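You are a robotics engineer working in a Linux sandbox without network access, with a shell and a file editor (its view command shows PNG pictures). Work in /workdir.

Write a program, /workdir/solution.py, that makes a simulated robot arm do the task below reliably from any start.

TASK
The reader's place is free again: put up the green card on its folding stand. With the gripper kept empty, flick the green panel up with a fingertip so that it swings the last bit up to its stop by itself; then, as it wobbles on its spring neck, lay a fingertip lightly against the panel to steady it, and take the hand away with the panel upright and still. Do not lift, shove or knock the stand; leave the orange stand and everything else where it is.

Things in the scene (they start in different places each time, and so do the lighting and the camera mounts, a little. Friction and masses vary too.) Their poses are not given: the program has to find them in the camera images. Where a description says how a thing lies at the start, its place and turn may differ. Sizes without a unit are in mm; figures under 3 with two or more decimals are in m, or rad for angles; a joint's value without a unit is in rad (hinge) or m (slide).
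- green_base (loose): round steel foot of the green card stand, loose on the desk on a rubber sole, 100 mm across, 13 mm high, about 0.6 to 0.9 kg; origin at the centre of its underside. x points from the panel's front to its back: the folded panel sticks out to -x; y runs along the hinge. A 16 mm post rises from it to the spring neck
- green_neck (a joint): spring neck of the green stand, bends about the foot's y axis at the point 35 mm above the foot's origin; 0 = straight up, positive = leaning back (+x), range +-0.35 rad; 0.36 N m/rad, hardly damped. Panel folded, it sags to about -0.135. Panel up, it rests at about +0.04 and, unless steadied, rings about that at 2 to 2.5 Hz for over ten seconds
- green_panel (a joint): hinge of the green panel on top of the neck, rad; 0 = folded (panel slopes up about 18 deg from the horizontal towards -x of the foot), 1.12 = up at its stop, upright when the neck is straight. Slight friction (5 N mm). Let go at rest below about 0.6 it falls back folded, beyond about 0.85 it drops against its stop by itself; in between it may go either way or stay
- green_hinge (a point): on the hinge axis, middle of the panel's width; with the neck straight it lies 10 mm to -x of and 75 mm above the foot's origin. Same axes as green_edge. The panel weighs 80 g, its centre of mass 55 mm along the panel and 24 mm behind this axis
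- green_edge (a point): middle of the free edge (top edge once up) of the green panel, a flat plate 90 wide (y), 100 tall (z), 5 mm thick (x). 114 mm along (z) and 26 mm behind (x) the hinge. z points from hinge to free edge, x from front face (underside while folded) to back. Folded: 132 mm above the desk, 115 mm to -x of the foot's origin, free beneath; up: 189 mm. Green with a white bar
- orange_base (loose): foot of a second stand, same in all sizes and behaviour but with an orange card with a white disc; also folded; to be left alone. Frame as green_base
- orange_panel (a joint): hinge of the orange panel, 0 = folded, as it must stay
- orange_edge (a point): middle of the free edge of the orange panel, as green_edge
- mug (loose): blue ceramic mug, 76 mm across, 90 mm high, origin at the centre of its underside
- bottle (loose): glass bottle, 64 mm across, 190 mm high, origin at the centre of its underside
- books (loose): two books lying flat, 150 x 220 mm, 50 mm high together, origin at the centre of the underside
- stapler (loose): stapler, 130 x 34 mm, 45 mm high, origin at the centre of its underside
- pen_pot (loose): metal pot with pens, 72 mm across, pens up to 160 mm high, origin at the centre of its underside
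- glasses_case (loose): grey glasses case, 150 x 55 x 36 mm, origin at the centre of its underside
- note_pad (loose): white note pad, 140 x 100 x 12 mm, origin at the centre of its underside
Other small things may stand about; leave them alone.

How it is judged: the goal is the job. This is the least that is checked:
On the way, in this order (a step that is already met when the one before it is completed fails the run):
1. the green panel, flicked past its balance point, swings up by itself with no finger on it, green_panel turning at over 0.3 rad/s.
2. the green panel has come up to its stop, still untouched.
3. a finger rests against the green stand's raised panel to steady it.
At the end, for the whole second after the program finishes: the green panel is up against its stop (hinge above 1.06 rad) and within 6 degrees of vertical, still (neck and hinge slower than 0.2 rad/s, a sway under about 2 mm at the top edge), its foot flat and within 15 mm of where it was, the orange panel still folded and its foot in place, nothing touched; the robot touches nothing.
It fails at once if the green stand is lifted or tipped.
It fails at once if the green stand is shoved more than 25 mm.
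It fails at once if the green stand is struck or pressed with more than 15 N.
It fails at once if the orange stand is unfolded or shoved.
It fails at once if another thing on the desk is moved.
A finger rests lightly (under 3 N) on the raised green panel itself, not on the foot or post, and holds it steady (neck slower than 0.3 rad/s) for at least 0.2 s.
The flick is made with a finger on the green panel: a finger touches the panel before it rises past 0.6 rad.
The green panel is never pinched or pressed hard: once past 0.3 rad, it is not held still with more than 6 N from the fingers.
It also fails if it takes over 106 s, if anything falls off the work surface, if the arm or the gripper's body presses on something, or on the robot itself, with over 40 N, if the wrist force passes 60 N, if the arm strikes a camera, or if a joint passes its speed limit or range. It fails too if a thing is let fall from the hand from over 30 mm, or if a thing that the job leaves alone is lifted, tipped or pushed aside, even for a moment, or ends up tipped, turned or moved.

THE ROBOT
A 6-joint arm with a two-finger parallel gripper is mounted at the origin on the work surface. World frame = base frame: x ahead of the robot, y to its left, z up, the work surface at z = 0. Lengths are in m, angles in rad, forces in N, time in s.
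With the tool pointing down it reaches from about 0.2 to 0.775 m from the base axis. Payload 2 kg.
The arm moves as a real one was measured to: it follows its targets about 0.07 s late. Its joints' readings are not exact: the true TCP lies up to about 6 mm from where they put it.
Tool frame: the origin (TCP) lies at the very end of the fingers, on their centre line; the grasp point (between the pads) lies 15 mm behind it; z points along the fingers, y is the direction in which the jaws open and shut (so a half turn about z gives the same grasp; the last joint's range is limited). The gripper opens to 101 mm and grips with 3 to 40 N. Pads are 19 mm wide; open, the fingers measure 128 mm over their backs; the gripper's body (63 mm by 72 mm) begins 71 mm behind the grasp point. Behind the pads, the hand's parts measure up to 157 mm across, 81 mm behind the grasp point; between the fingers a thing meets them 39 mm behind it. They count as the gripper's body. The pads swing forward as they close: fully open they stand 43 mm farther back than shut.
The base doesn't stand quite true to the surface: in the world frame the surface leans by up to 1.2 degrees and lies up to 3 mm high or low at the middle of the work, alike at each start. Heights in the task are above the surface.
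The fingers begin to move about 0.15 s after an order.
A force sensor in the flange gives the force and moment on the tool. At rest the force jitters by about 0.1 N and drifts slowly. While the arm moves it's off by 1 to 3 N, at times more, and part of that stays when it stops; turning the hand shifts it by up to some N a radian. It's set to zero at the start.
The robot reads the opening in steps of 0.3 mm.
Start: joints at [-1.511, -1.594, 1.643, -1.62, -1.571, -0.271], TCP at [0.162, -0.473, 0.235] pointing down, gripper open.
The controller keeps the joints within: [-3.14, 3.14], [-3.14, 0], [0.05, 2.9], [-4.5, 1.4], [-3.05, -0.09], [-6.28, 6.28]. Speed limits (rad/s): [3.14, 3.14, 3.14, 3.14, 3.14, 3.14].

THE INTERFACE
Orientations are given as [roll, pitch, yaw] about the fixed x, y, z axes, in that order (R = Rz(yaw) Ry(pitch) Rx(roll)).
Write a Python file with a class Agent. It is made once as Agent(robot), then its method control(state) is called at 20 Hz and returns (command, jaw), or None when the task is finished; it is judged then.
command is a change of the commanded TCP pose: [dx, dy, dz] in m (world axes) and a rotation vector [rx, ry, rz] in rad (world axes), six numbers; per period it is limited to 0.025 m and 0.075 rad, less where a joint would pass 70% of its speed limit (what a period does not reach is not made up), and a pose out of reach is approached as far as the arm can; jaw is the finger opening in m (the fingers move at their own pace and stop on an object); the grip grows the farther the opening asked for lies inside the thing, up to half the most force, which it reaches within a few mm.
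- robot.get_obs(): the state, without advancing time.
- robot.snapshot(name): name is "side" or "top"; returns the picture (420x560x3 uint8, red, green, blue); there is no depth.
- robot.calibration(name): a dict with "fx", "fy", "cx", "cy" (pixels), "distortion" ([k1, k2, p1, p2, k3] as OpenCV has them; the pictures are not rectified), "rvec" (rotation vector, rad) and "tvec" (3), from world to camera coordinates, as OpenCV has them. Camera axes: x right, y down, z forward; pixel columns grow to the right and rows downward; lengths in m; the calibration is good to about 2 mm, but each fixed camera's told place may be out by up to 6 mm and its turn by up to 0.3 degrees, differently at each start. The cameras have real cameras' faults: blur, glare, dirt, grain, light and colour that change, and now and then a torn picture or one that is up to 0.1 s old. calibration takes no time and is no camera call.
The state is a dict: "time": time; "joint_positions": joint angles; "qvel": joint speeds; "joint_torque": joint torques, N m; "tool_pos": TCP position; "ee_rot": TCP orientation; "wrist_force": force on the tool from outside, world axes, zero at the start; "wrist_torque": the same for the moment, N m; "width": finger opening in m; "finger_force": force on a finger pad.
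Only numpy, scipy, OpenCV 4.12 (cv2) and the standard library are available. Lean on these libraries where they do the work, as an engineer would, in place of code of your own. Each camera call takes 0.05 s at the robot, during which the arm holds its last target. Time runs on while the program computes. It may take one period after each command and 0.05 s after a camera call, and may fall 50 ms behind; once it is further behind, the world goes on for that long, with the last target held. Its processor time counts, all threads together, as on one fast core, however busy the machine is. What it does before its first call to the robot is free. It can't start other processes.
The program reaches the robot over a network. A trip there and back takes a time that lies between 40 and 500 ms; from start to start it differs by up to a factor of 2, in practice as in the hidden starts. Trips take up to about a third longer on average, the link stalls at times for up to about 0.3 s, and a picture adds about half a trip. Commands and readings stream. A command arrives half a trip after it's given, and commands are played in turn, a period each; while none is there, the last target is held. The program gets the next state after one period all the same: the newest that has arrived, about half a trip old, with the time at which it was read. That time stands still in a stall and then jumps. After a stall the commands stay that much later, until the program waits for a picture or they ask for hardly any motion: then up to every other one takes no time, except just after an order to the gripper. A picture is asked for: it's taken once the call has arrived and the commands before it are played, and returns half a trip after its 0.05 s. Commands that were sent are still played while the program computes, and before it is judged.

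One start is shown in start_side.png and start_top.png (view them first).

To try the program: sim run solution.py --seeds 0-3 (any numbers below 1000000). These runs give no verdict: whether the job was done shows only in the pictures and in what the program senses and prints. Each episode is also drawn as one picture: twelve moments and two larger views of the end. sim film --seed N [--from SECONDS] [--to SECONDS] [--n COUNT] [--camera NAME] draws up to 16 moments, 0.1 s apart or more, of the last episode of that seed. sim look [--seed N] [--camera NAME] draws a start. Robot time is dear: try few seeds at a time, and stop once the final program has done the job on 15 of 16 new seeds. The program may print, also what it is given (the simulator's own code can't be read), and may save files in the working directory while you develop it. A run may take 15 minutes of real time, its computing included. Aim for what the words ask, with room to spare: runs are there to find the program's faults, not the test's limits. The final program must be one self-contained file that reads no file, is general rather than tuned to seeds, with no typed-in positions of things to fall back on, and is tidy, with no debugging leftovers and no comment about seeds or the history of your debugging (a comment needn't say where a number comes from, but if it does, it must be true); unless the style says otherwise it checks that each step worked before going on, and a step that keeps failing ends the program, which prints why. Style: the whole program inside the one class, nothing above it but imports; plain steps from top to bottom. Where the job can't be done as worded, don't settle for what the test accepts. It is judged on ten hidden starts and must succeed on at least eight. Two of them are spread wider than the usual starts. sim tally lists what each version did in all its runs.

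View /workdir/start_side.png

View /workdir/start_top.png

```bash
cd /workdir; ls -la; sim --help; nproc; python3 -c "import cv2,scipy,numpy;print(cv2.__version__,scipy.__version__,numpy.__version__)"; pip list 2>/dev/null
```

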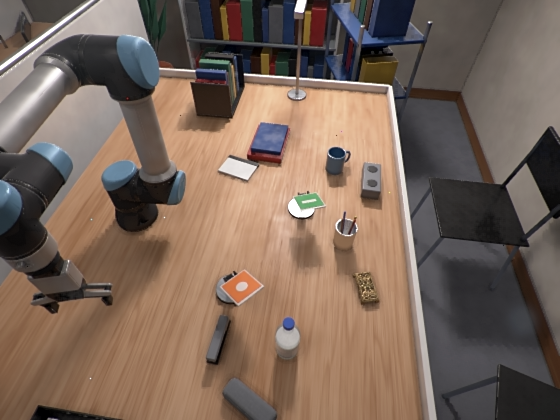

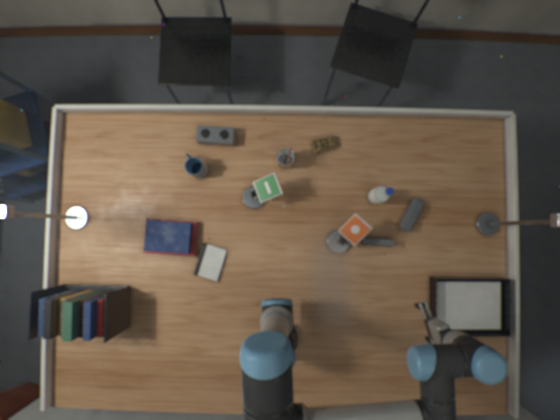

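```text
total 524
drwxr-xr-x  3 agent agent   4096 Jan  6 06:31 .
drwxr-xr-x 23 root  root    4096 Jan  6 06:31 ..
drwxr-xr-x  2 agent agent   4096 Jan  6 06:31 pics
-rw-r--r--  1 agent agent 285032 Jan  1  1970 start_side.png
-rw-r--r--  1 agent agent 236427 Jan  1  1970 start_top.png
usage: sim [-h] {run,look,film,tally} ...

positional arguments:
  {run,look,film,tally}

options:
  -h, --help            show this help message and exit
4
4.12.0 1.16.1 2.3.5
```

```bash
cd /workdir; for c in run look film tally; do sim $c --help; done; ls pics; sim tally
```

```text
usage: sim run [-h] [--seeds SEEDS] [--film] program

positional arguments:
  program

options:
  -h, --help     show this help message and exit
  --seeds SEEDS
  --film
usage: sim look [-h] [--seed SEED] [--camera CAMERA]

options:
  -h, --help       show this help message and exit
  --seed SEED
  --camera CAMERA
usage: sim film [-h] [--seed SEED] [--from START] [--to STOP] [--n N]
                [--camera CAMERA]

options:
  -h, --help       show this help message and exit
  --seed SEED
  --from START
  --to STOP
  --n N
  --camera CAMERA
usage: sim tally [-h] [program]

positional arguments:
  program

options:
  -h, --help  show this help message and exit
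no runs yet
```

```bash
cd /workdir; mkdir -p data; cat > grab.py <<'E'
import numpy as np, pickle, time, os
class Agent:
    def __init__(s, robot):
        s.r=robot
        d={'cal':{n:robot.calibration(n) for n in('side','top')},'img':{'side':[],'top':[]}}
        print(robot.get_obs())
        for i in range(4):
            for n in('side','top'):
                d['img'][n].append(robot.snapshot(n))
        d['obs']=robot.get_obs()
        print(d['obs']['time'], d['cal'])
        k=len(os.listdir('/workdir/data'))
        pickle.dump(d,open('/workdir/data/g%d_%d.pkl'%(k,os.getpid()),'wb'))
    def control(s,st):
        return None
E
sim run grab.py --seeds 0-1; ls data pics
```

```text
seed 0: ran (4.7 s)
  peaks (forces smoothed over 0.04 s; joint_speed as a share of its limit): {'wrist_N': 0.02, 'joint_speed': 0.0}
  printed:
    {'time': 0.0, 'joint_positions': array([-1.511304, -1.5939  ,  1.643424, -1.6203  , -1.5708  , -0.27132 ]), 'qvel': array([ 8.73228327e-04, -5.59868075e-04, -2.08978025e-03, -9.02711230e-04,
           -1.77932189e-03, -3.44194844e-05]), 'joint_torque': array([-3.82298258e-02, -2.15126114e+01, -2.25244334e+01, -2.40851592e+00,
           -8.90630968e-03,  1.60065683e-03]), 'tool_pos': array([ 0.16240193, -0.47287503,  0.23498207]), 'ee_rot': array([-3.14159074e+00,  2.05676309e-05, -1.23998400e+00]), 'wrist_force': array([0., 0., 0.]), 'wrist_torque': array([-6.89360063e-05, -9.69951632e-04,  5.86733829e-04]), 'finger_force': 0.0, 'width': 0.100804}
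    3.2833 {'side': {'fx': 343.5075, 'fy': 343.02625, 'cx': 278.00375, 'cy': 209.66625, 'distortion': array([-0.05533,  0.06123, -0.00026,  0.00124, -0.02078]), 'rvec': array([ 2.45946659,  0.16973589, -0.04552813]), 'tvec': array([-0.53112454, -0.00263397,  1.26146749])}, 'top': {'fx': 291.75, 'fy': 291.75, 'cx': 282.0, 'cy': 217.0, 'distortion': array([-0.0317,  0.    ,  0.    ,  0.    ,  0.    ]), 'rvec': array([ 2.17337932, -2.18888535,  0.09981974]), 'tvec': array([-0.00790505,  0.54286162,  1.19748691])}}
seed 1: ran (5.18 s)
  peaks (forces smoothed over 0.04 s; joint_speed as a share of its limit): {'wrist_N': 0.02, 'joint_speed': 0.0}
  printed:
    {'time': 0.0, 'joint_positions': array([-1.511292, -1.5939  ,  1.6434  , -1.620312, -1.5708  , -0.271296]), 'qvel': array([-0.00054511,  0.00043996, -0.00178727, -0.00013445,  0.00216747,
            0.0017552 ]), 'joint_torque': array([-3.72949992e-02, -2.15182642e+01, -2.25222998e+01, -2.40787573e+00,
           -4.14264157e-03,  3.89072624e-03]), 'tool_pos': array([ 0.16240835, -0.47288553,  0.23499507]), 'ee_rot': array([ 3.14158491e+00, -1.41156018e-05, -1.23999600e+00]), 'wrist_force': array([0., 0., 0.]), 'wrist_torque': array([0.01124229, 0.00749443, 0.00423622]), 'finger_force': 0.0, 'width': 0.100804}
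    3.7417 {'side': {'fx': 343.5075, 'fy': 343.02625, 'cx': 278.00375, 'cy': 209.66625, 'distortion': array([-0.05533,  0.06123, -0.00026,  0.00124, -0.02078]), 'rvec': array([ 2.47313727,  0.12633899, -0.06167669]), 'tvec': array([-0.53065705,  0.02334559,  1.26443214])}, 'top': {'fx': 291.75, 'fy': 291.75, 'cx': 282.0, 'cy': 217.0, 'distortion': array([-0.0317,  0.    ,  0.    ,  0.    ,  0.    ]), 'rvec': array([ 2.15218308, -2.19577028,  0.10575682]), 'tvec': array([0.01377878, 0.53874525, 1.21467582])}}
2 run
data:
g0_902.pkl
g1_903.pkl

pics:
```

```bash
cd /workdir; ls pics *.png; for s in 2 3 4 5 6 7 8 9 10 11 12 13; do sim look --seed $s --camera top; done; ls pics; sim tally
cat > v.py <<'E'
import pickle,cv2,numpy as np,glob
for i,f in enumerate(sorted(glob.glob('data/g*.pkl'))):
    d=pickle.load(open(f,'rb'))
    rows=[]
    for n in('side','top'):
        im=d['img'][n][0]
        c=d['cal'][n];R=cv2.Rodrigues(c['rvec'])[0];print(n,-R.T@c['tvec'])
        hsv=cv2.cvtColor(im,cv2.COLOR_RGB2HSV)
        cv2.imwrite(f'/tmp/{n}{i}.png',cv2.resize(im[...,::-1],None,fx=2,fy=2,interpolation=cv2.INTER_CUBIC))
E
python3 v.py
```

```text
start_side.png
start_top.png

pics:
picture: /workdir/pics/look_1.png
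picture: /workdir/pics/look_2.png
picture: /workdir/pics/look_3.png
picture: /workdir/pics/look_4.png
picture: /workdir/pics/look_5.png
picture: /workdir/pics/look_6.png
picture: /workdir/pics/look_7.png
picture: /workdir/pics/look_8.png
picture: /workdir/pics/look_9.png
picture: /workdir/pics/look_10.png
picture: /workdir/pics/look_11.png
picture: /workdir/pics/look_12.png
look_1.png
look_10.png
look_11.png
look_12.png
look_2.png
look_3.png
look_4.png
look_5.png
look_6.png
look_7.png
look_8.png
look_9.png
version 1, grab.py: 2 runs, on seeds 0-1; peak wrist force 0 N, highest fall 0 mm, largest shift of a thing to be left alone 0 mm
The program as it stands hasn't run.
side [ 0.62229388 -0.71524675  0.98720457]
top [ 0.43932212 -0.00337855  1.23924203]
side [ 0.62177816 -0.70085717  1.00155964]
top [0.42169587 0.0072825  1.26015602]
```

```bash
cd /workdir; python3 -c "
import cv2,numpy as np
ims=[cv2.imread(f'pics/look_{i}.png') for i in range(1,13)]
print(ims[0].shape)
ims=[cv2.resize(i[90:340,110:470],None,fx=1.5,fy=1.5,interpolation=cv2.INTER_CUBIC) for i in ims]
cv2.imwrite('/tmp/m.png',np.vstack([np.hstack(ims[i*3:i*3+3]) for i in range(4)]))"
```

View /tmp/m.png

View /tmp/side0.png

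View /tmp/side1.png

```text
(420, 560, 3)
```

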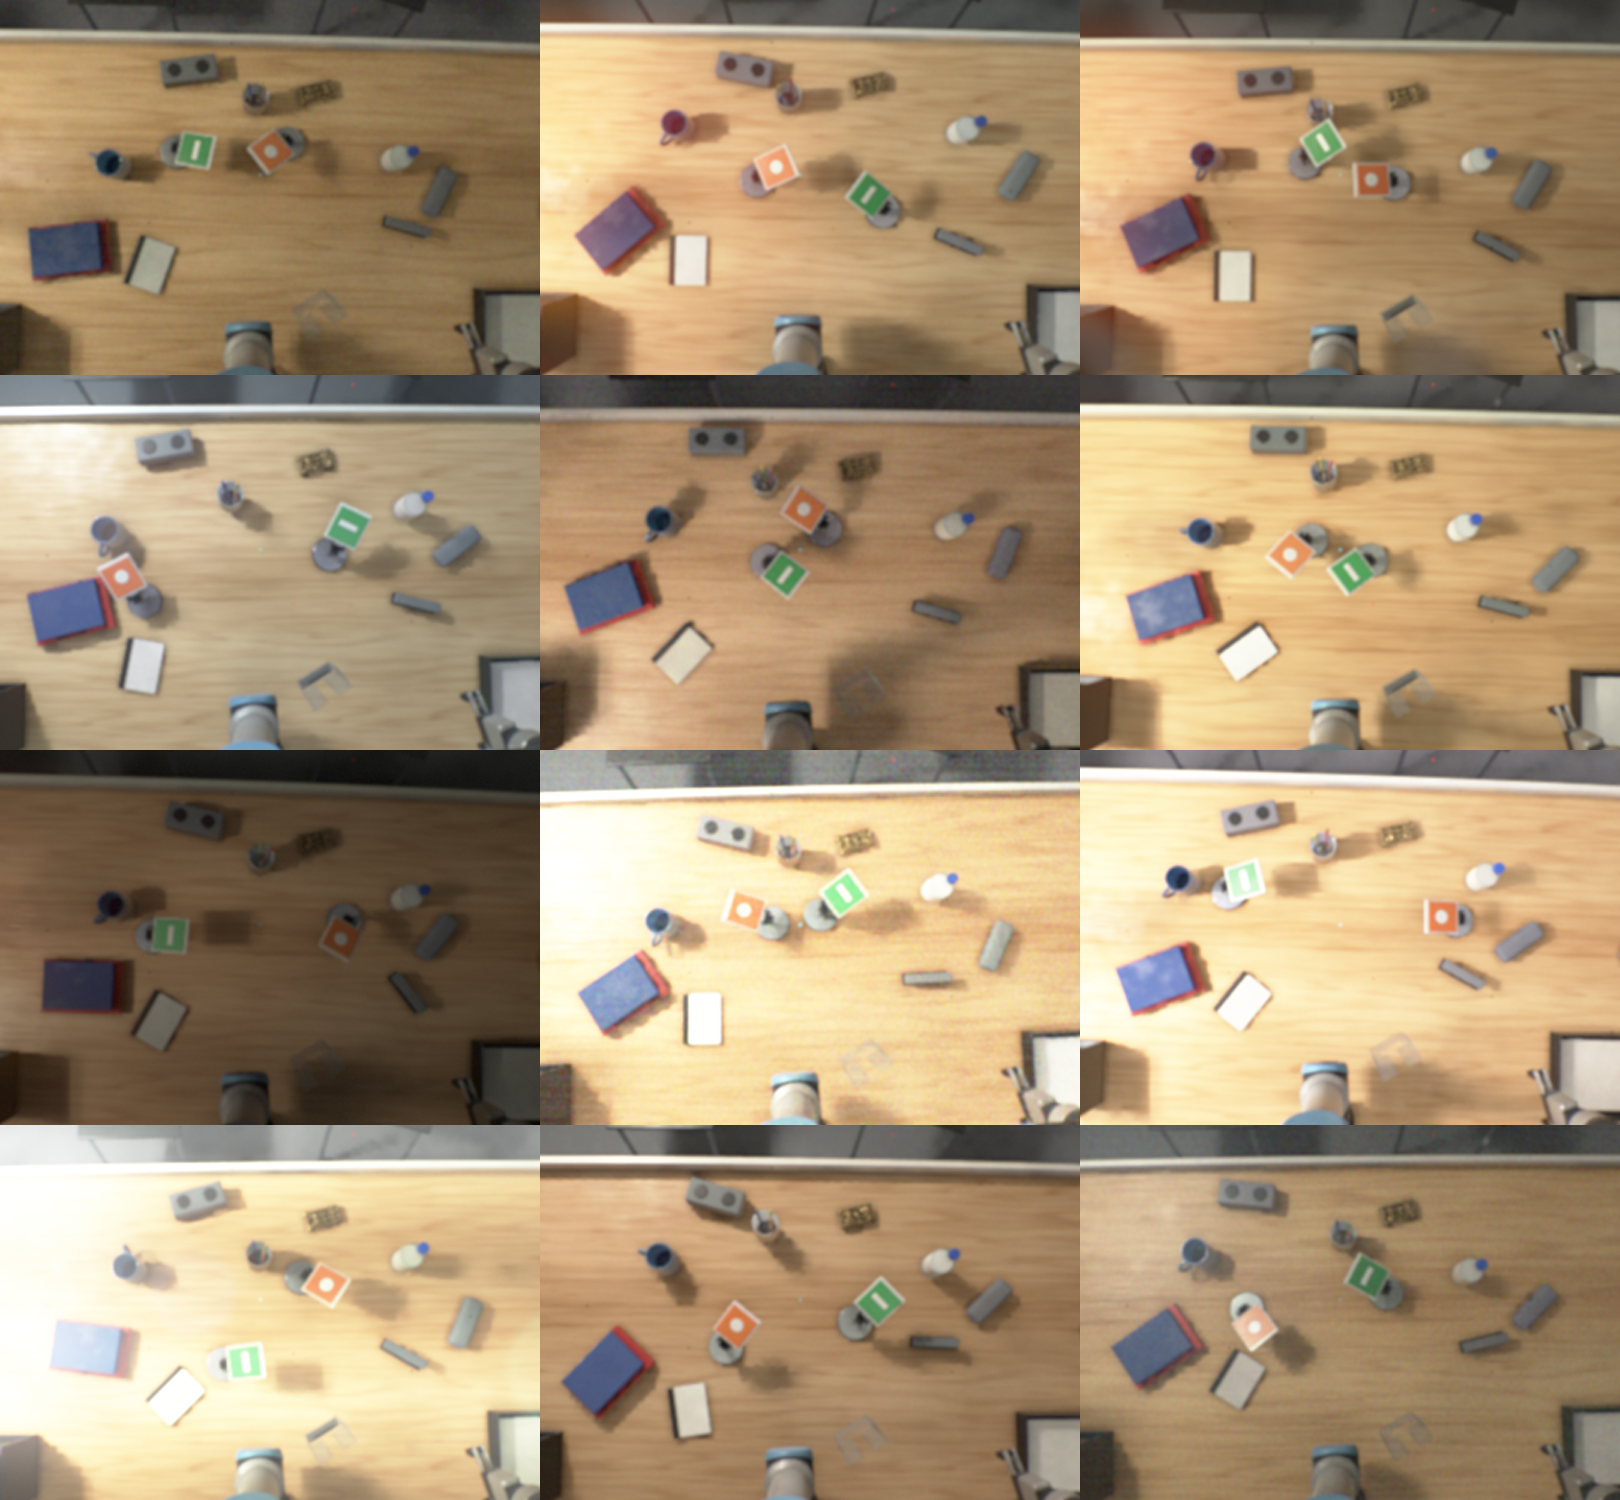

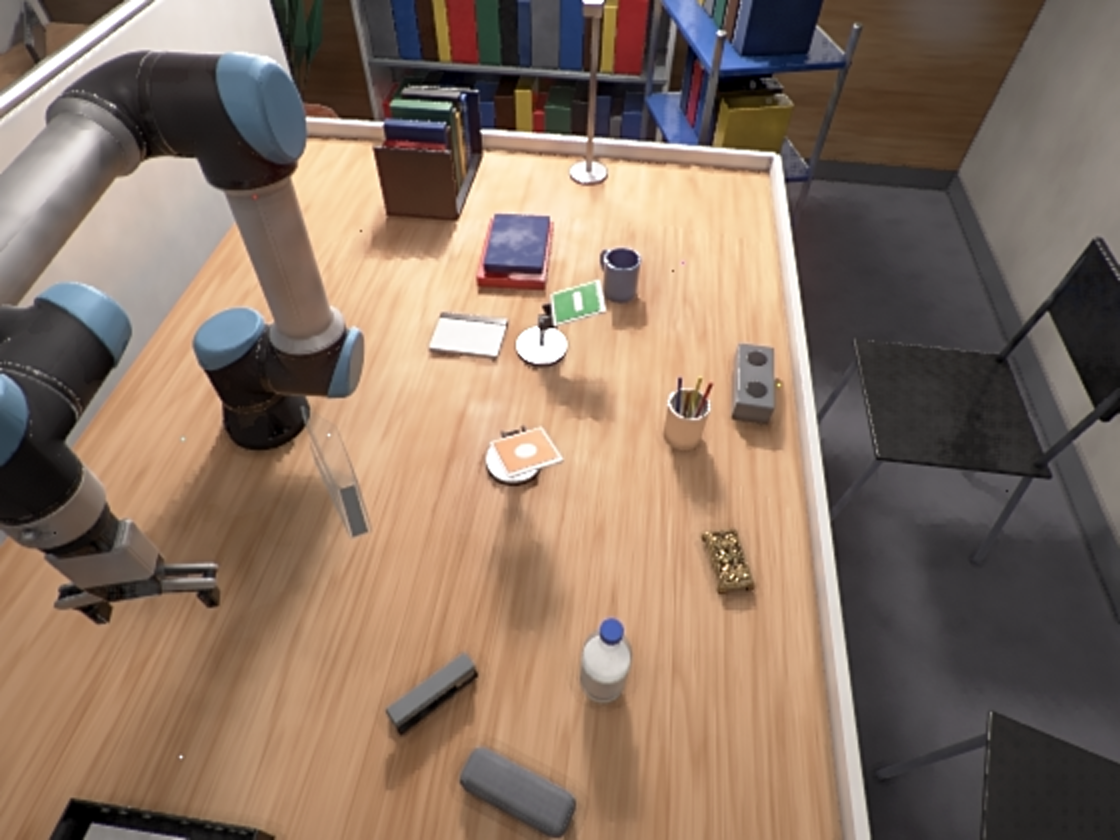

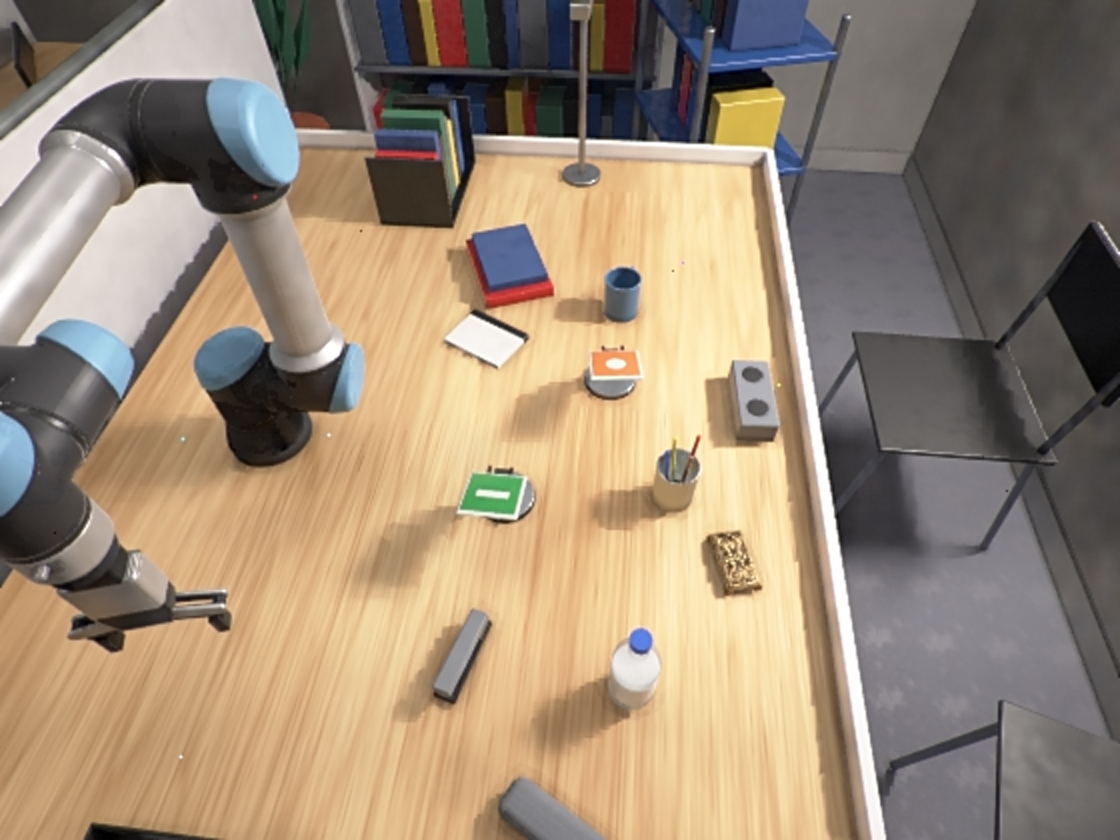

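```bash
cd /workdir; mkdir -p looks; for i in $(seq 1 12); do mv pics/look_$i.png looks/top_$((i+1)).png; done
time (for s in $(seq 14 61); do p=$(sim look --seed $s --camera top | awk '{print $2}'); mv $p looks/top_$s.png; done)
python3 -c "
import cv2,numpy as np
for k in range(2):
  ims=[cv2.imread(f'looks/top_{i}.png') for i in range(14+24*k,38+24*k)]
  ims=[cv2.resize(i[110:310,140:440],None,fx=1.3,fy=1.3,interpolation=cv2.INTER_CUBIC) for i in ims]
  cv2.imwrite(f'/tmp/m{k}.png',np.vstack([np.hstack(ims[i*4:i*4+4]) for i in range(6)]))"
```

View /tmp/m0.png

View /tmp/m1.png

```text

real	1m31.861s
user	0m1.284s
sys	0m0.346s
```

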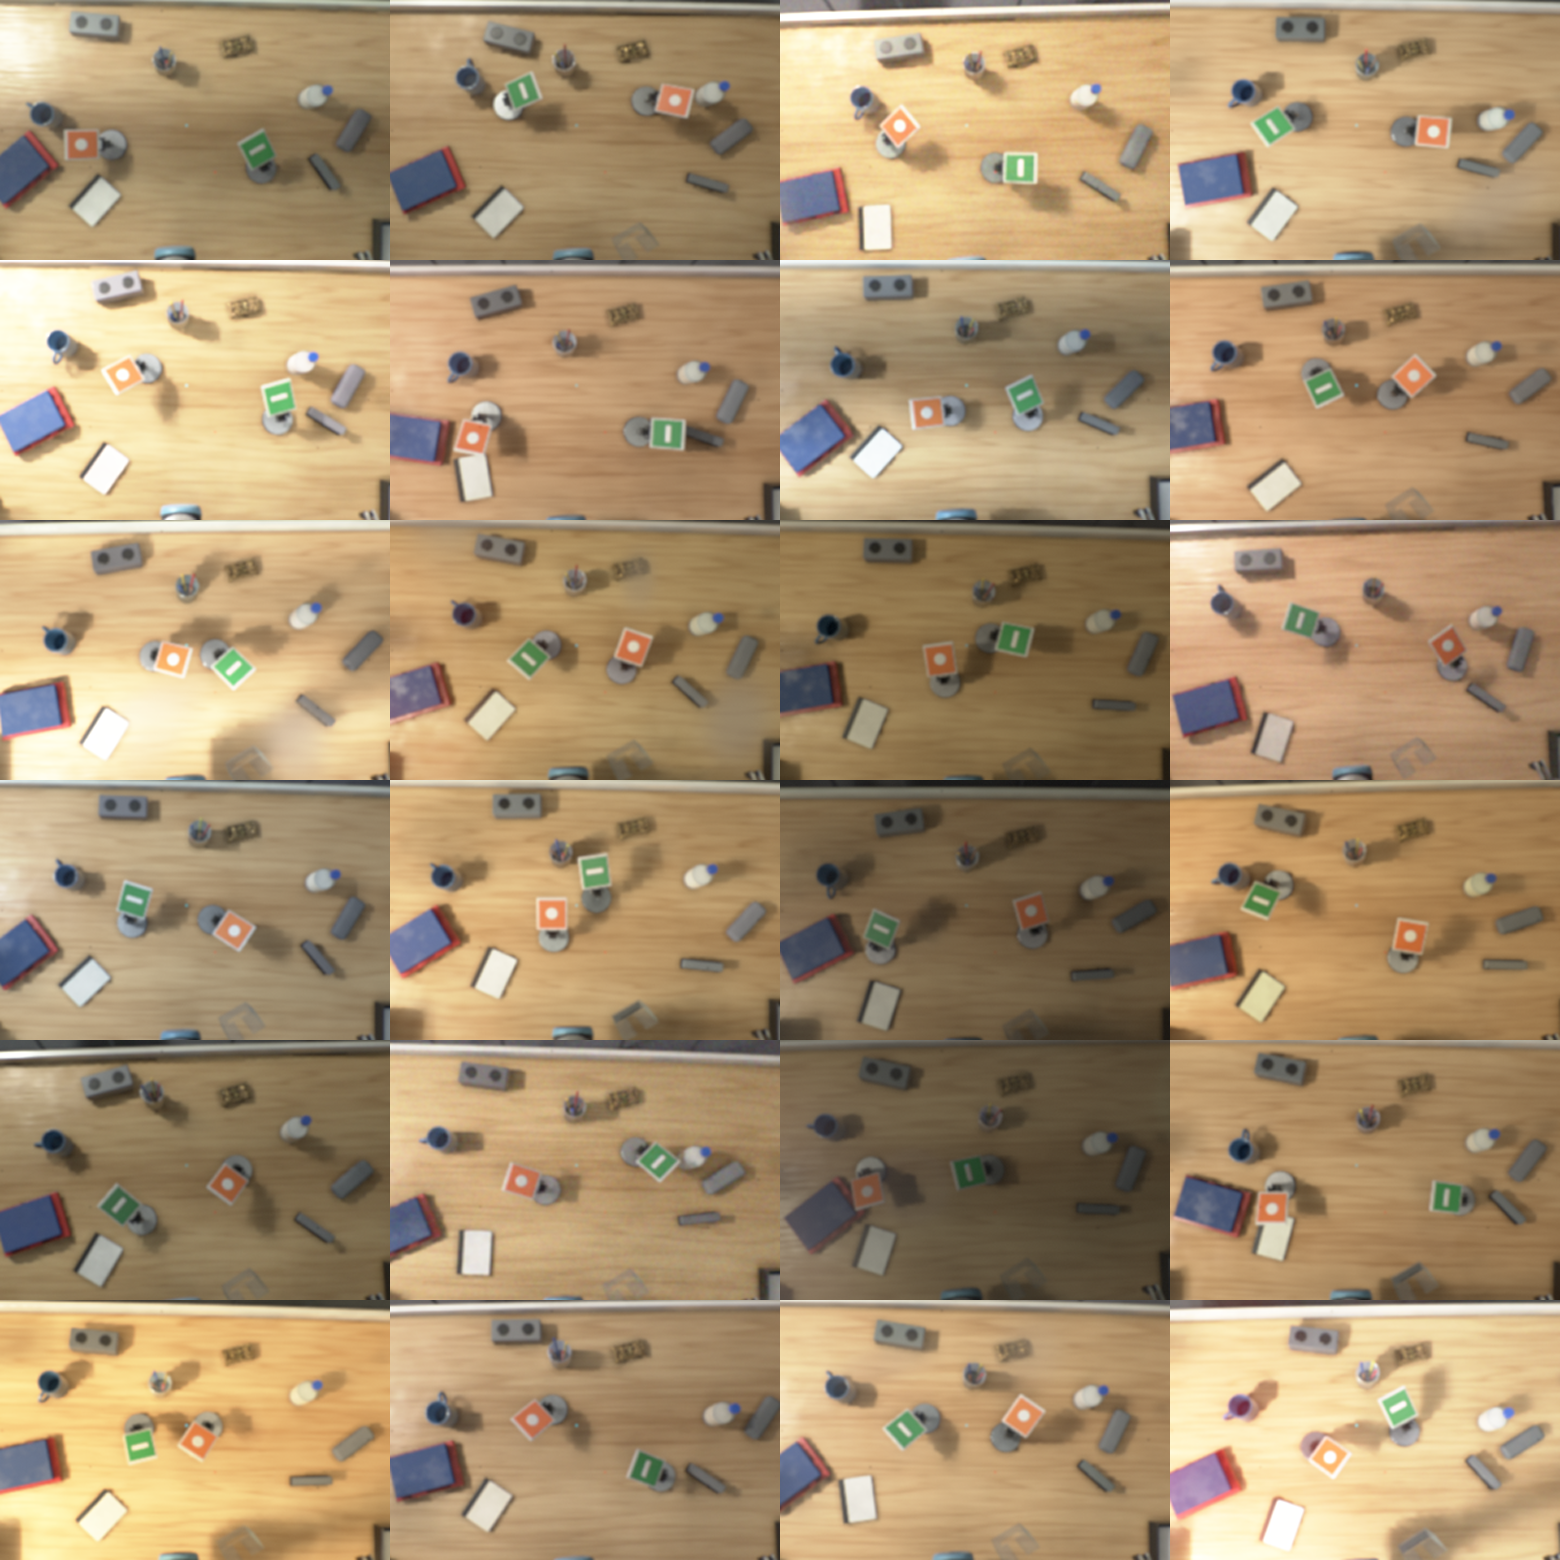

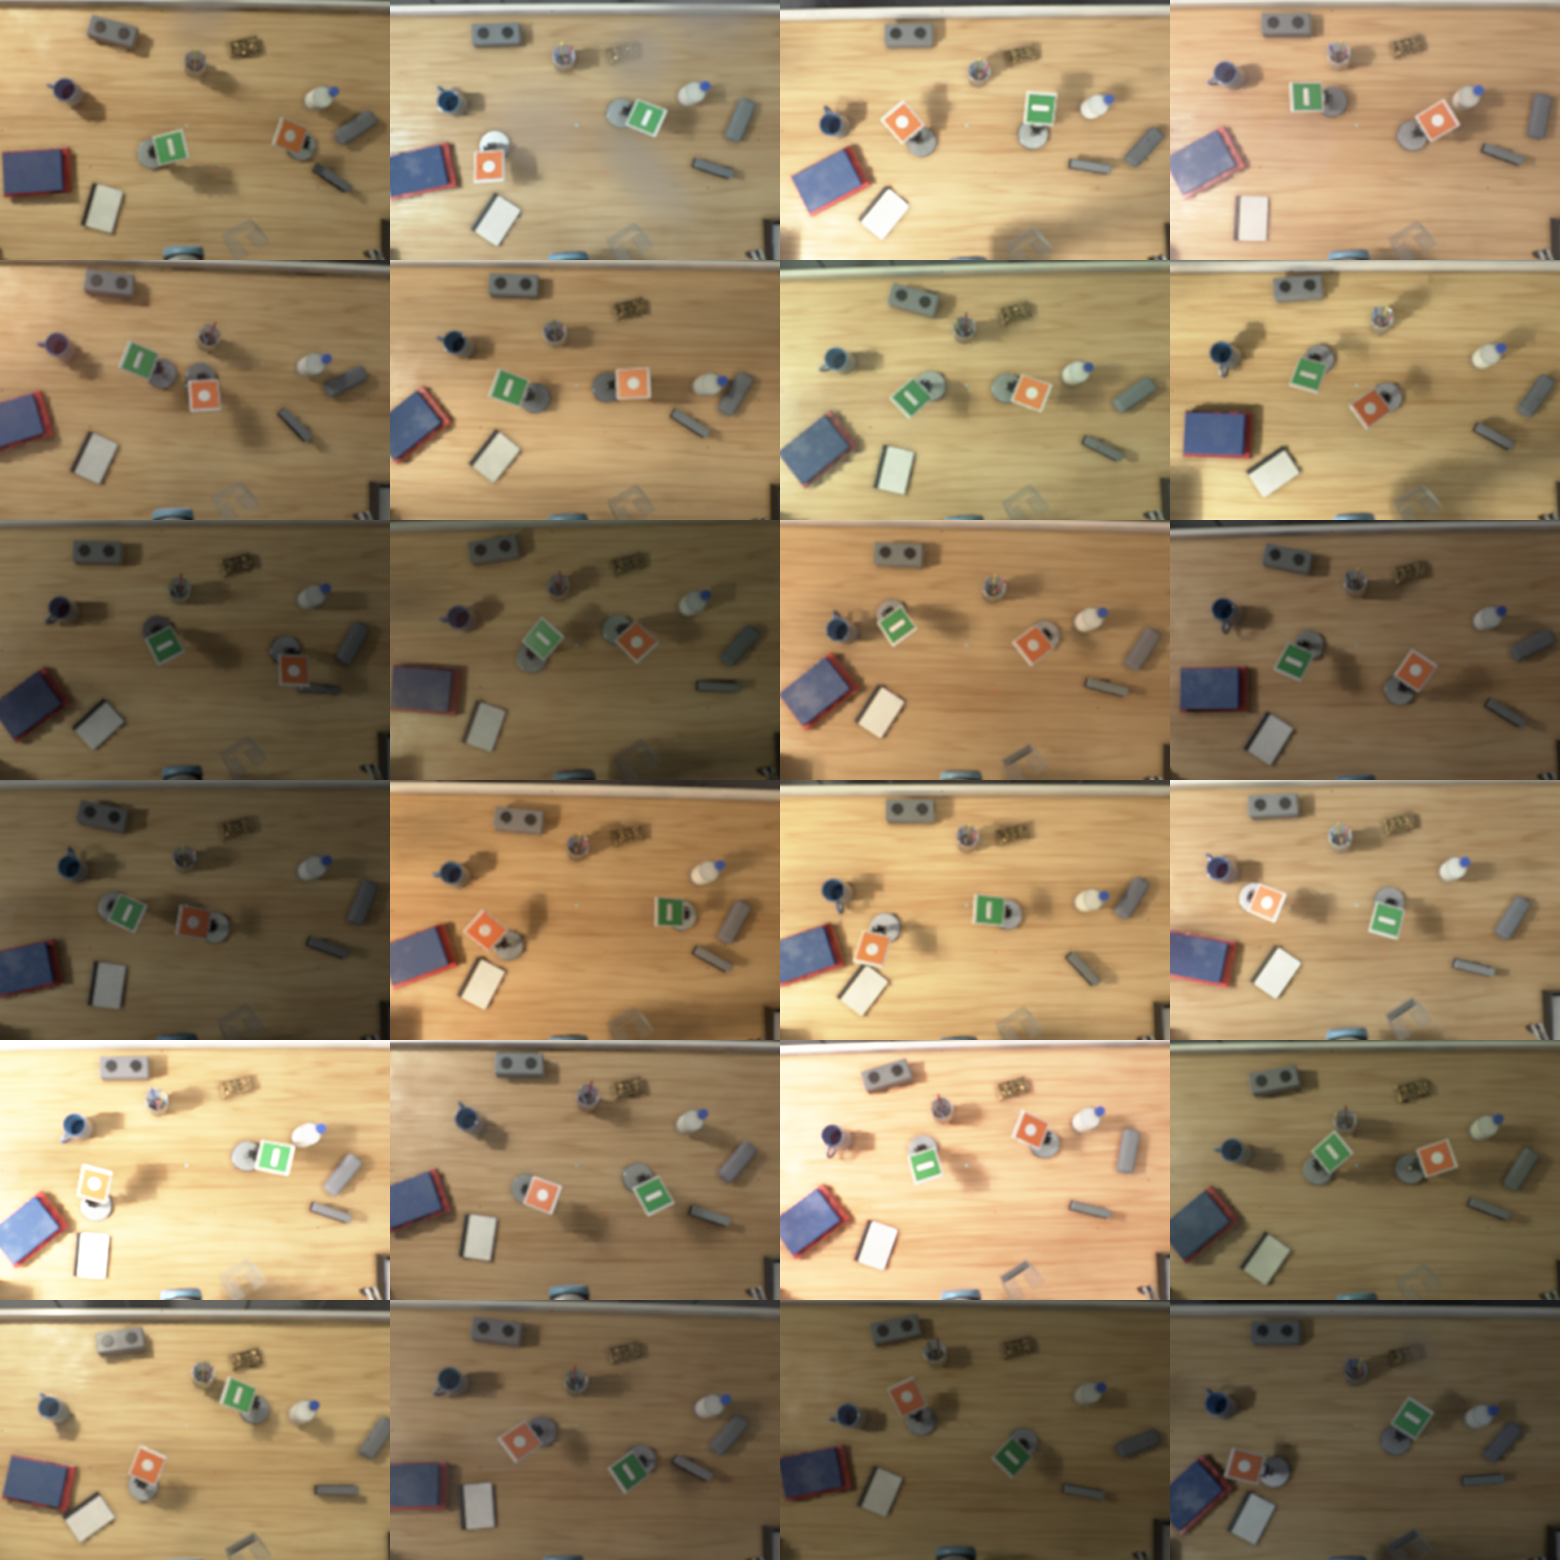

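```bash
cd /workdir; cat > probe.py <<'E'
import numpy as np, pickle, os
from scipy.spatial.transform import Rotation as Rot
class Agent:
    def __init__(s, robot):
        s.r=robot; s.g=s.run(); s.log=[]
        o=robot.get_obs(); s.p=o['tool_pos'].copy(); s.R=Rot.from_euler('xyz',o['ee_rot'])
        s.d={'cal':{n:robot.calibration(n) for n in('side','top')},'img':{n:[robot.snapshot(n) for i in range(3)] for n in('side','top')},'shots':[]}
    def move(s,p,R,T):
        p0=s.p.copy();R0=s.R;w=(R*R0.inv()).as_rotvec();n=int(T*20)
        for i in range(1,n+1):
            u=.5-.5*np.cos(np.pi*i/n);pn=p0+u*(np.array(p)-p0);Rn=Rot.from_rotvec(u*w)*R0
            c=np.r_[pn-s.p,(Rn*s.R.inv()).as_rotvec()];s.p=pn;s.R=Rn
            yield c
    def shot(s):
        for i in range(6): yield np.zeros(6)
        s.d['shots'].append(({n:[s.r.snapshot(n) for i in range(2)] for n in('side','top')},s.r.get_obs()))
    def run(s):
        E=lambda *a:Rot.from_euler('xyz',a)
        yield from s.move([.2,-.47,.42],s.R,1)
        yield from s.move([.55,-.4,.55],E(np.pi,0,-np.pi/2)*E(0,0,0),2)
        yield from s.shot()
        R=Rot.from_rotvec([-.7,0,0])
        yield from s.move([.56,-.45,.66],R*E(np.pi,0,-np.pi/2),1.5)
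        yield from s.shot()
        yield from s.move([.56,-.45,.66],R*E(np.pi,0,0),1.6)
        yield from s.shot()
        yield from s.move([.5,-.1,.3],E(np.pi,0,0),2)
        yield from s.shot()
        yield from s.move([.5,.03,.35],s.R,.6)
        yield from s.move([.5,-.02,.35],s.R,.3)
        for i in range(15): yield np.zeros(6)
        pickle.dump((s.d,s.log),open('/workdir/data/probe.pkl','wb'))
    def control(s,st):
        s.log.append((st,s.p.copy()))
        c=next(s.g,None)
        return None if c is None else (c,0.0)
E
sim run probe.py --seeds 58; ls pics
python3 - <<'E'
import pickle,cv2,numpy as np
d,log=pickle.load(open('/workdir/data/probe.pkl','rb'))
rows=[]
for im,o in d['shots']:
    r=[]
    for n in ('side','top'):
        c=d['cal'][n];u=cv2.projectPoints(o['tool_pos'][None],c['rvec'],c['tvec'],np.array([[c['fx'],0,c['cx']],[0,c['fy'],c['cy']],[0,0,1]]),c['distortion'])[0].ravel()
        a=cv2.warpAffine(im[n][0][...,::-1],np.array([[4,0,200-4*u[0]],[0,4,300-4*u[1]]]),(400,400),flags=cv2.INTER_CUBIC)
        cv2.drawMarker(a,(200,300),(0,0,255),markerSize=8);r.append(a)
    rows.append(np.vstack(r));print(o['tool_pos'],o['width'],o['joint_positions'])
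cv2.imwrite('/tmp/m.png',np.hstack(rows))
np.set_printoptions(precision=4,suppress=True)
for st,p in log[-36:]:print(round(st['time'],3),st['tool_pos'],p,st['wrist_force'])
E
```

View /tmp/m.png

```text
seed 58: ran (28.49 s)
  peaks (forces smoothed over 0.04 s; joint_speed as a share of its limit): {'wrist_N': 2.66, 'joint_speed': 0.69}
seed 58 drawn, picture: /workdir/pics/film_3_58.png
1 run
film_3_58.png
[ 0.50570703 -0.37314532  0.48487945] -0.0 [-0.850848 -0.944796  0.053868 -0.735912 -1.57026   0.710196]
[ 0.51575359 -0.42319013  0.59592485] -0.0 [-0.625128 -1.307472  0.719364 -1.509672 -2.124408  0.768456]
[ 0.51575475 -0.42319415  0.59591048] -0.0 [-0.659148 -1.241748  0.558288 -1.36728  -2.0463   -0.796944]
[ 0.45574937 -0.0732004   0.23592569] -0.0 [-0.495792 -1.718892  1.761096 -1.633356 -1.515516 -0.49854 ]
22.042 [ 0.4594 -0.095   0.2583] [ 0.5 -0.1  0.3] [5.0704 6.523  0.0396]
22.092 [ 0.4584 -0.0888  0.252 ] [ 0.5 -0.1  0.3] [ 4.7894  6.9449 -1.2659]
22.133 [ 0.4576 -0.0845  0.2475] [ 0.5 -0.1  0.3] [4.9125 6.8866 0.4084]
25.125 [ 0.4558 -0.0732  0.2359] [ 0.5    -0.0978  0.3009] [4.9909 7.2472 1.6528]
25.158 [ 0.4558 -0.0732  0.2359] [ 0.5    -0.0913  0.3033] [5.0553 7.1039 1.5211]
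25.2 [ 0.4558 -0.0732  0.2359] [ 0.5    -0.081   0.3073] [5.1452 7.1113 1.5443]
25.2 [ 0.4558 -0.0732  0.2359] [ 0.5    -0.0675  0.3125] [5.1452 7.1113 1.5443]
25.25 [ 0.4558 -0.0732  0.2359] [ 0.5    -0.0518  0.3185] [4.9601 7.2869 1.6936]
25.3 [ 0.4558 -0.0732  0.2359] [ 0.5   -0.035  0.325] [5.0607 7.1809 1.4924]
25.425 [ 0.4558 -0.0732  0.2359] [ 0.5    -0.0182  0.3315] [5.0703 7.0421 1.4702]
25.467 [ 0.4557 -0.0732  0.2359] [ 0.5    -0.0025  0.3375] [5.1216 7.0744 1.5871]
25.517 [ 0.4558 -0.0732  0.2359] [0.5    0.011  0.3427] [5.0448 7.2564 1.5339]
25.567 [ 0.4557 -0.0731  0.236 ] [0.5    0.0213 0.3467] [5.0812 6.455  1.3434]
25.625 [ 0.4557 -0.0714  0.2365] [0.5    0.0278 0.3491] [4.8173 5.0253 0.4253]
25.675 [ 0.4556 -0.0665  0.2383] [0.5  0.03 0.35] [5.3745 4.4776 0.7673]
25.725 [ 0.4557 -0.0578  0.2416] [0.5    0.0267 0.35  ] [ 5.0113  4.227  -0.6797]
25.775 [ 0.4557 -0.0457  0.2463] [0.5    0.0175 0.35  ] [5.3978 4.6132 0.53  ]
25.825 [ 0.4558 -0.031   0.252 ] [0.5   0.005 0.35 ] [4.7412 4.4362 0.777 ]
25.85 [ 0.4559 -0.023   0.2551] [ 0.5    -0.0075  0.35  ] [ 4.5392  5.227  -0.7949]
25.9 [ 0.4559 -0.0064  0.2616] [ 0.5    -0.0167  0.35  ] [4.6582 6.1264 1.3841]
25.95 [0.456  0.0101 0.268 ] [ 0.5  -0.02  0.35] [5.5374 7.2631 1.2886]
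26.017 [0.456  0.0298 0.2757] [ 0.5  -0.02  0.35] [5.0647 9.5241 1.8257]
26.067 [0.4559 0.0409 0.28  ] [ 0.5  -0.02  0.35] [4.0766 6.987  1.4952]
26.108 [0.4559 0.0483 0.2828] [ 0.5  -0.02  0.35] [3.9986 7.4298 0.9945]
26.158 [0.4559 0.0541 0.2851] [ 0.5  -0.02  0.35] [5.6829 8.2518 1.8476]
26.208 [0.4558 0.0554 0.286 ] [ 0.5  -0.02  0.35] [5.656  9.3235 1.6397]
26.25 [0.4558 0.0525 0.2861] [ 0.5  -0.02  0.35] [5.9431 9.7036 0.5362]
26.3 [0.4558 0.0442 0.2861] [ 0.5  -0.02  0.35] [5.0255 8.1943 0.8482]
26.342 [0.4558 0.0347 0.286 ] [ 0.5  -0.02  0.35] [4.5896 7.9293 1.4087]
26.342 [0.4558 0.0347 0.286 ] [ 0.5  -0.02  0.35] [4.5896 7.9293 1.4087]
26.342 [0.4558 0.0347 0.286 ] [ 0.5  -0.02  0.35] [4.5896 7.9293 1.4087]
26.342 [0.4558 0.0347 0.286 ] [ 0.5  -0.02  0.35] [4.5896 7.9293 1.4087]
26.342 [0.4558 0.0347 0.286 ] [ 0.5  -0.02  0.35] [4.5896 7.9293 1.4087]
26.542 [0.4558 0.0067 0.2859] [ 0.5  -0.02  0.35] [5.5308 7.4628 1.1512]
26.592 [0.4558 0.0066 0.2859] [ 0.5  -0.02  0.35] [5.4437 7.7062 0.8952]
26.717 [0.4558 0.0068 0.2859] [ 0.5  -0.02  0.35] [5.2282 7.946  0.8601]
```

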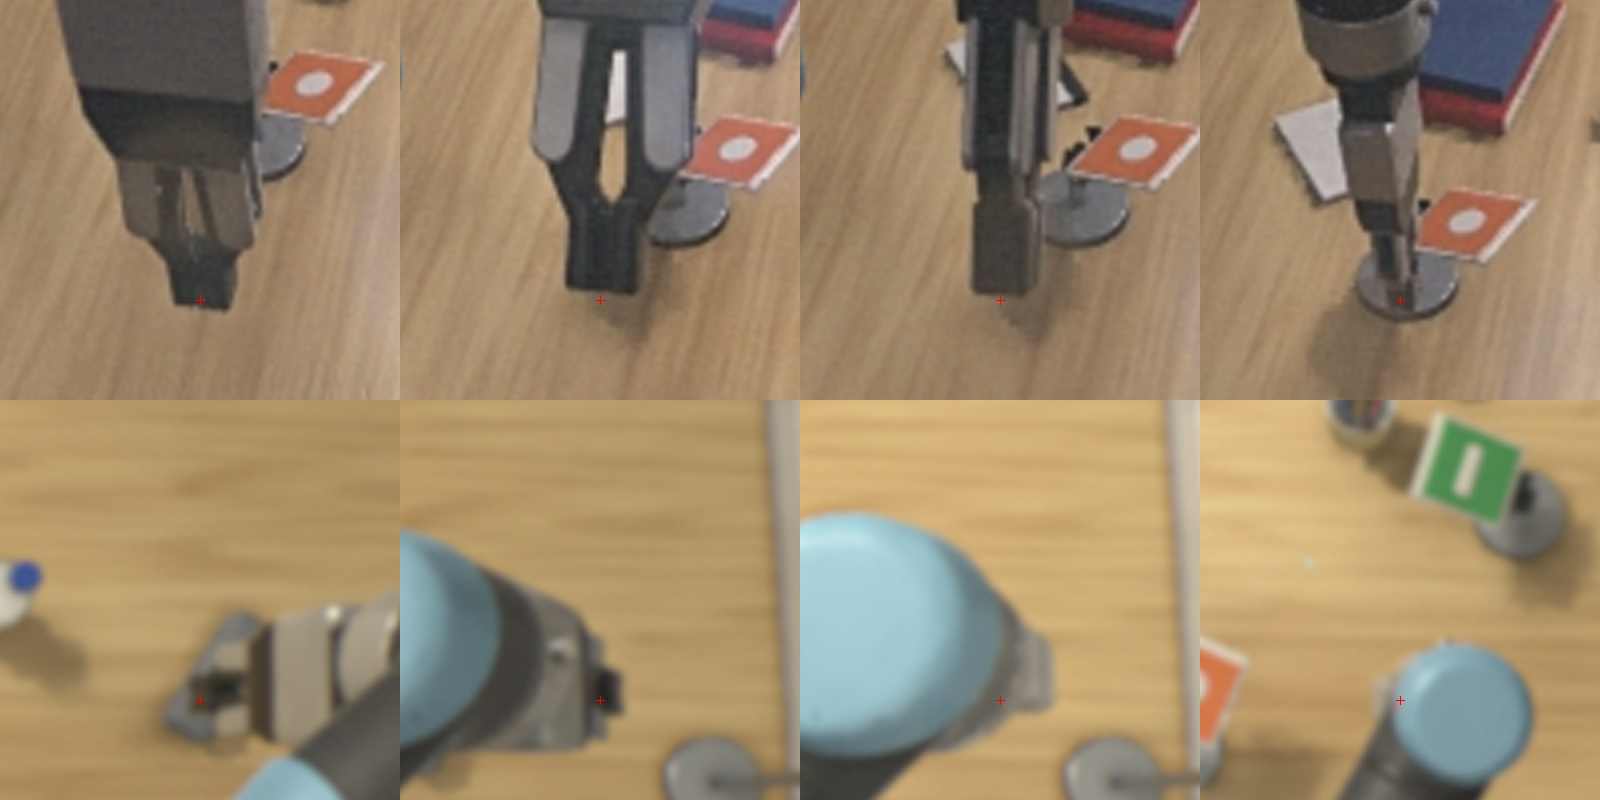

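```bash
cd /workdir; python3 - <<'E'
import pickle,cv2,numpy as np,glob
ds=[pickle.load(open(f,'rb')) for f in sorted(glob.glob('data/g*.pkl'))]+[pickle.load(open('data/probe.pkl','rb'))[0]]
pickle.dump(ds[-1],open('data/g2_58.pkl','wb'))
rows=[]
for d in ds[:3]:
    r=[]
    for n in('side','top'):
        im=np.median(d['img'][n],0).astype(np.float32)
        g=np.minimum(im[...,1]-im[...,0],im[...,1]-im[...,2]);g[:125]=0;g[:,:150]=0
        y,x=np.unravel_index(cv2.GaussianBlur(g,(0,0),4).argmax(),g.shape)
        r.append(cv2.resize(im[y-30:y+30,x-30:x+30,::-1],None,fx=8,fy=8,interpolation=cv2.INTER_CUBIC))
    rows.append(np.vstack(r))
cv2.imwrite('/tmp/m.png',np.hstack(rows).clip(0,255).astype(np.uint8))
E
```

View /tmp/m.png

View /workdir/pics/film_3_58.png

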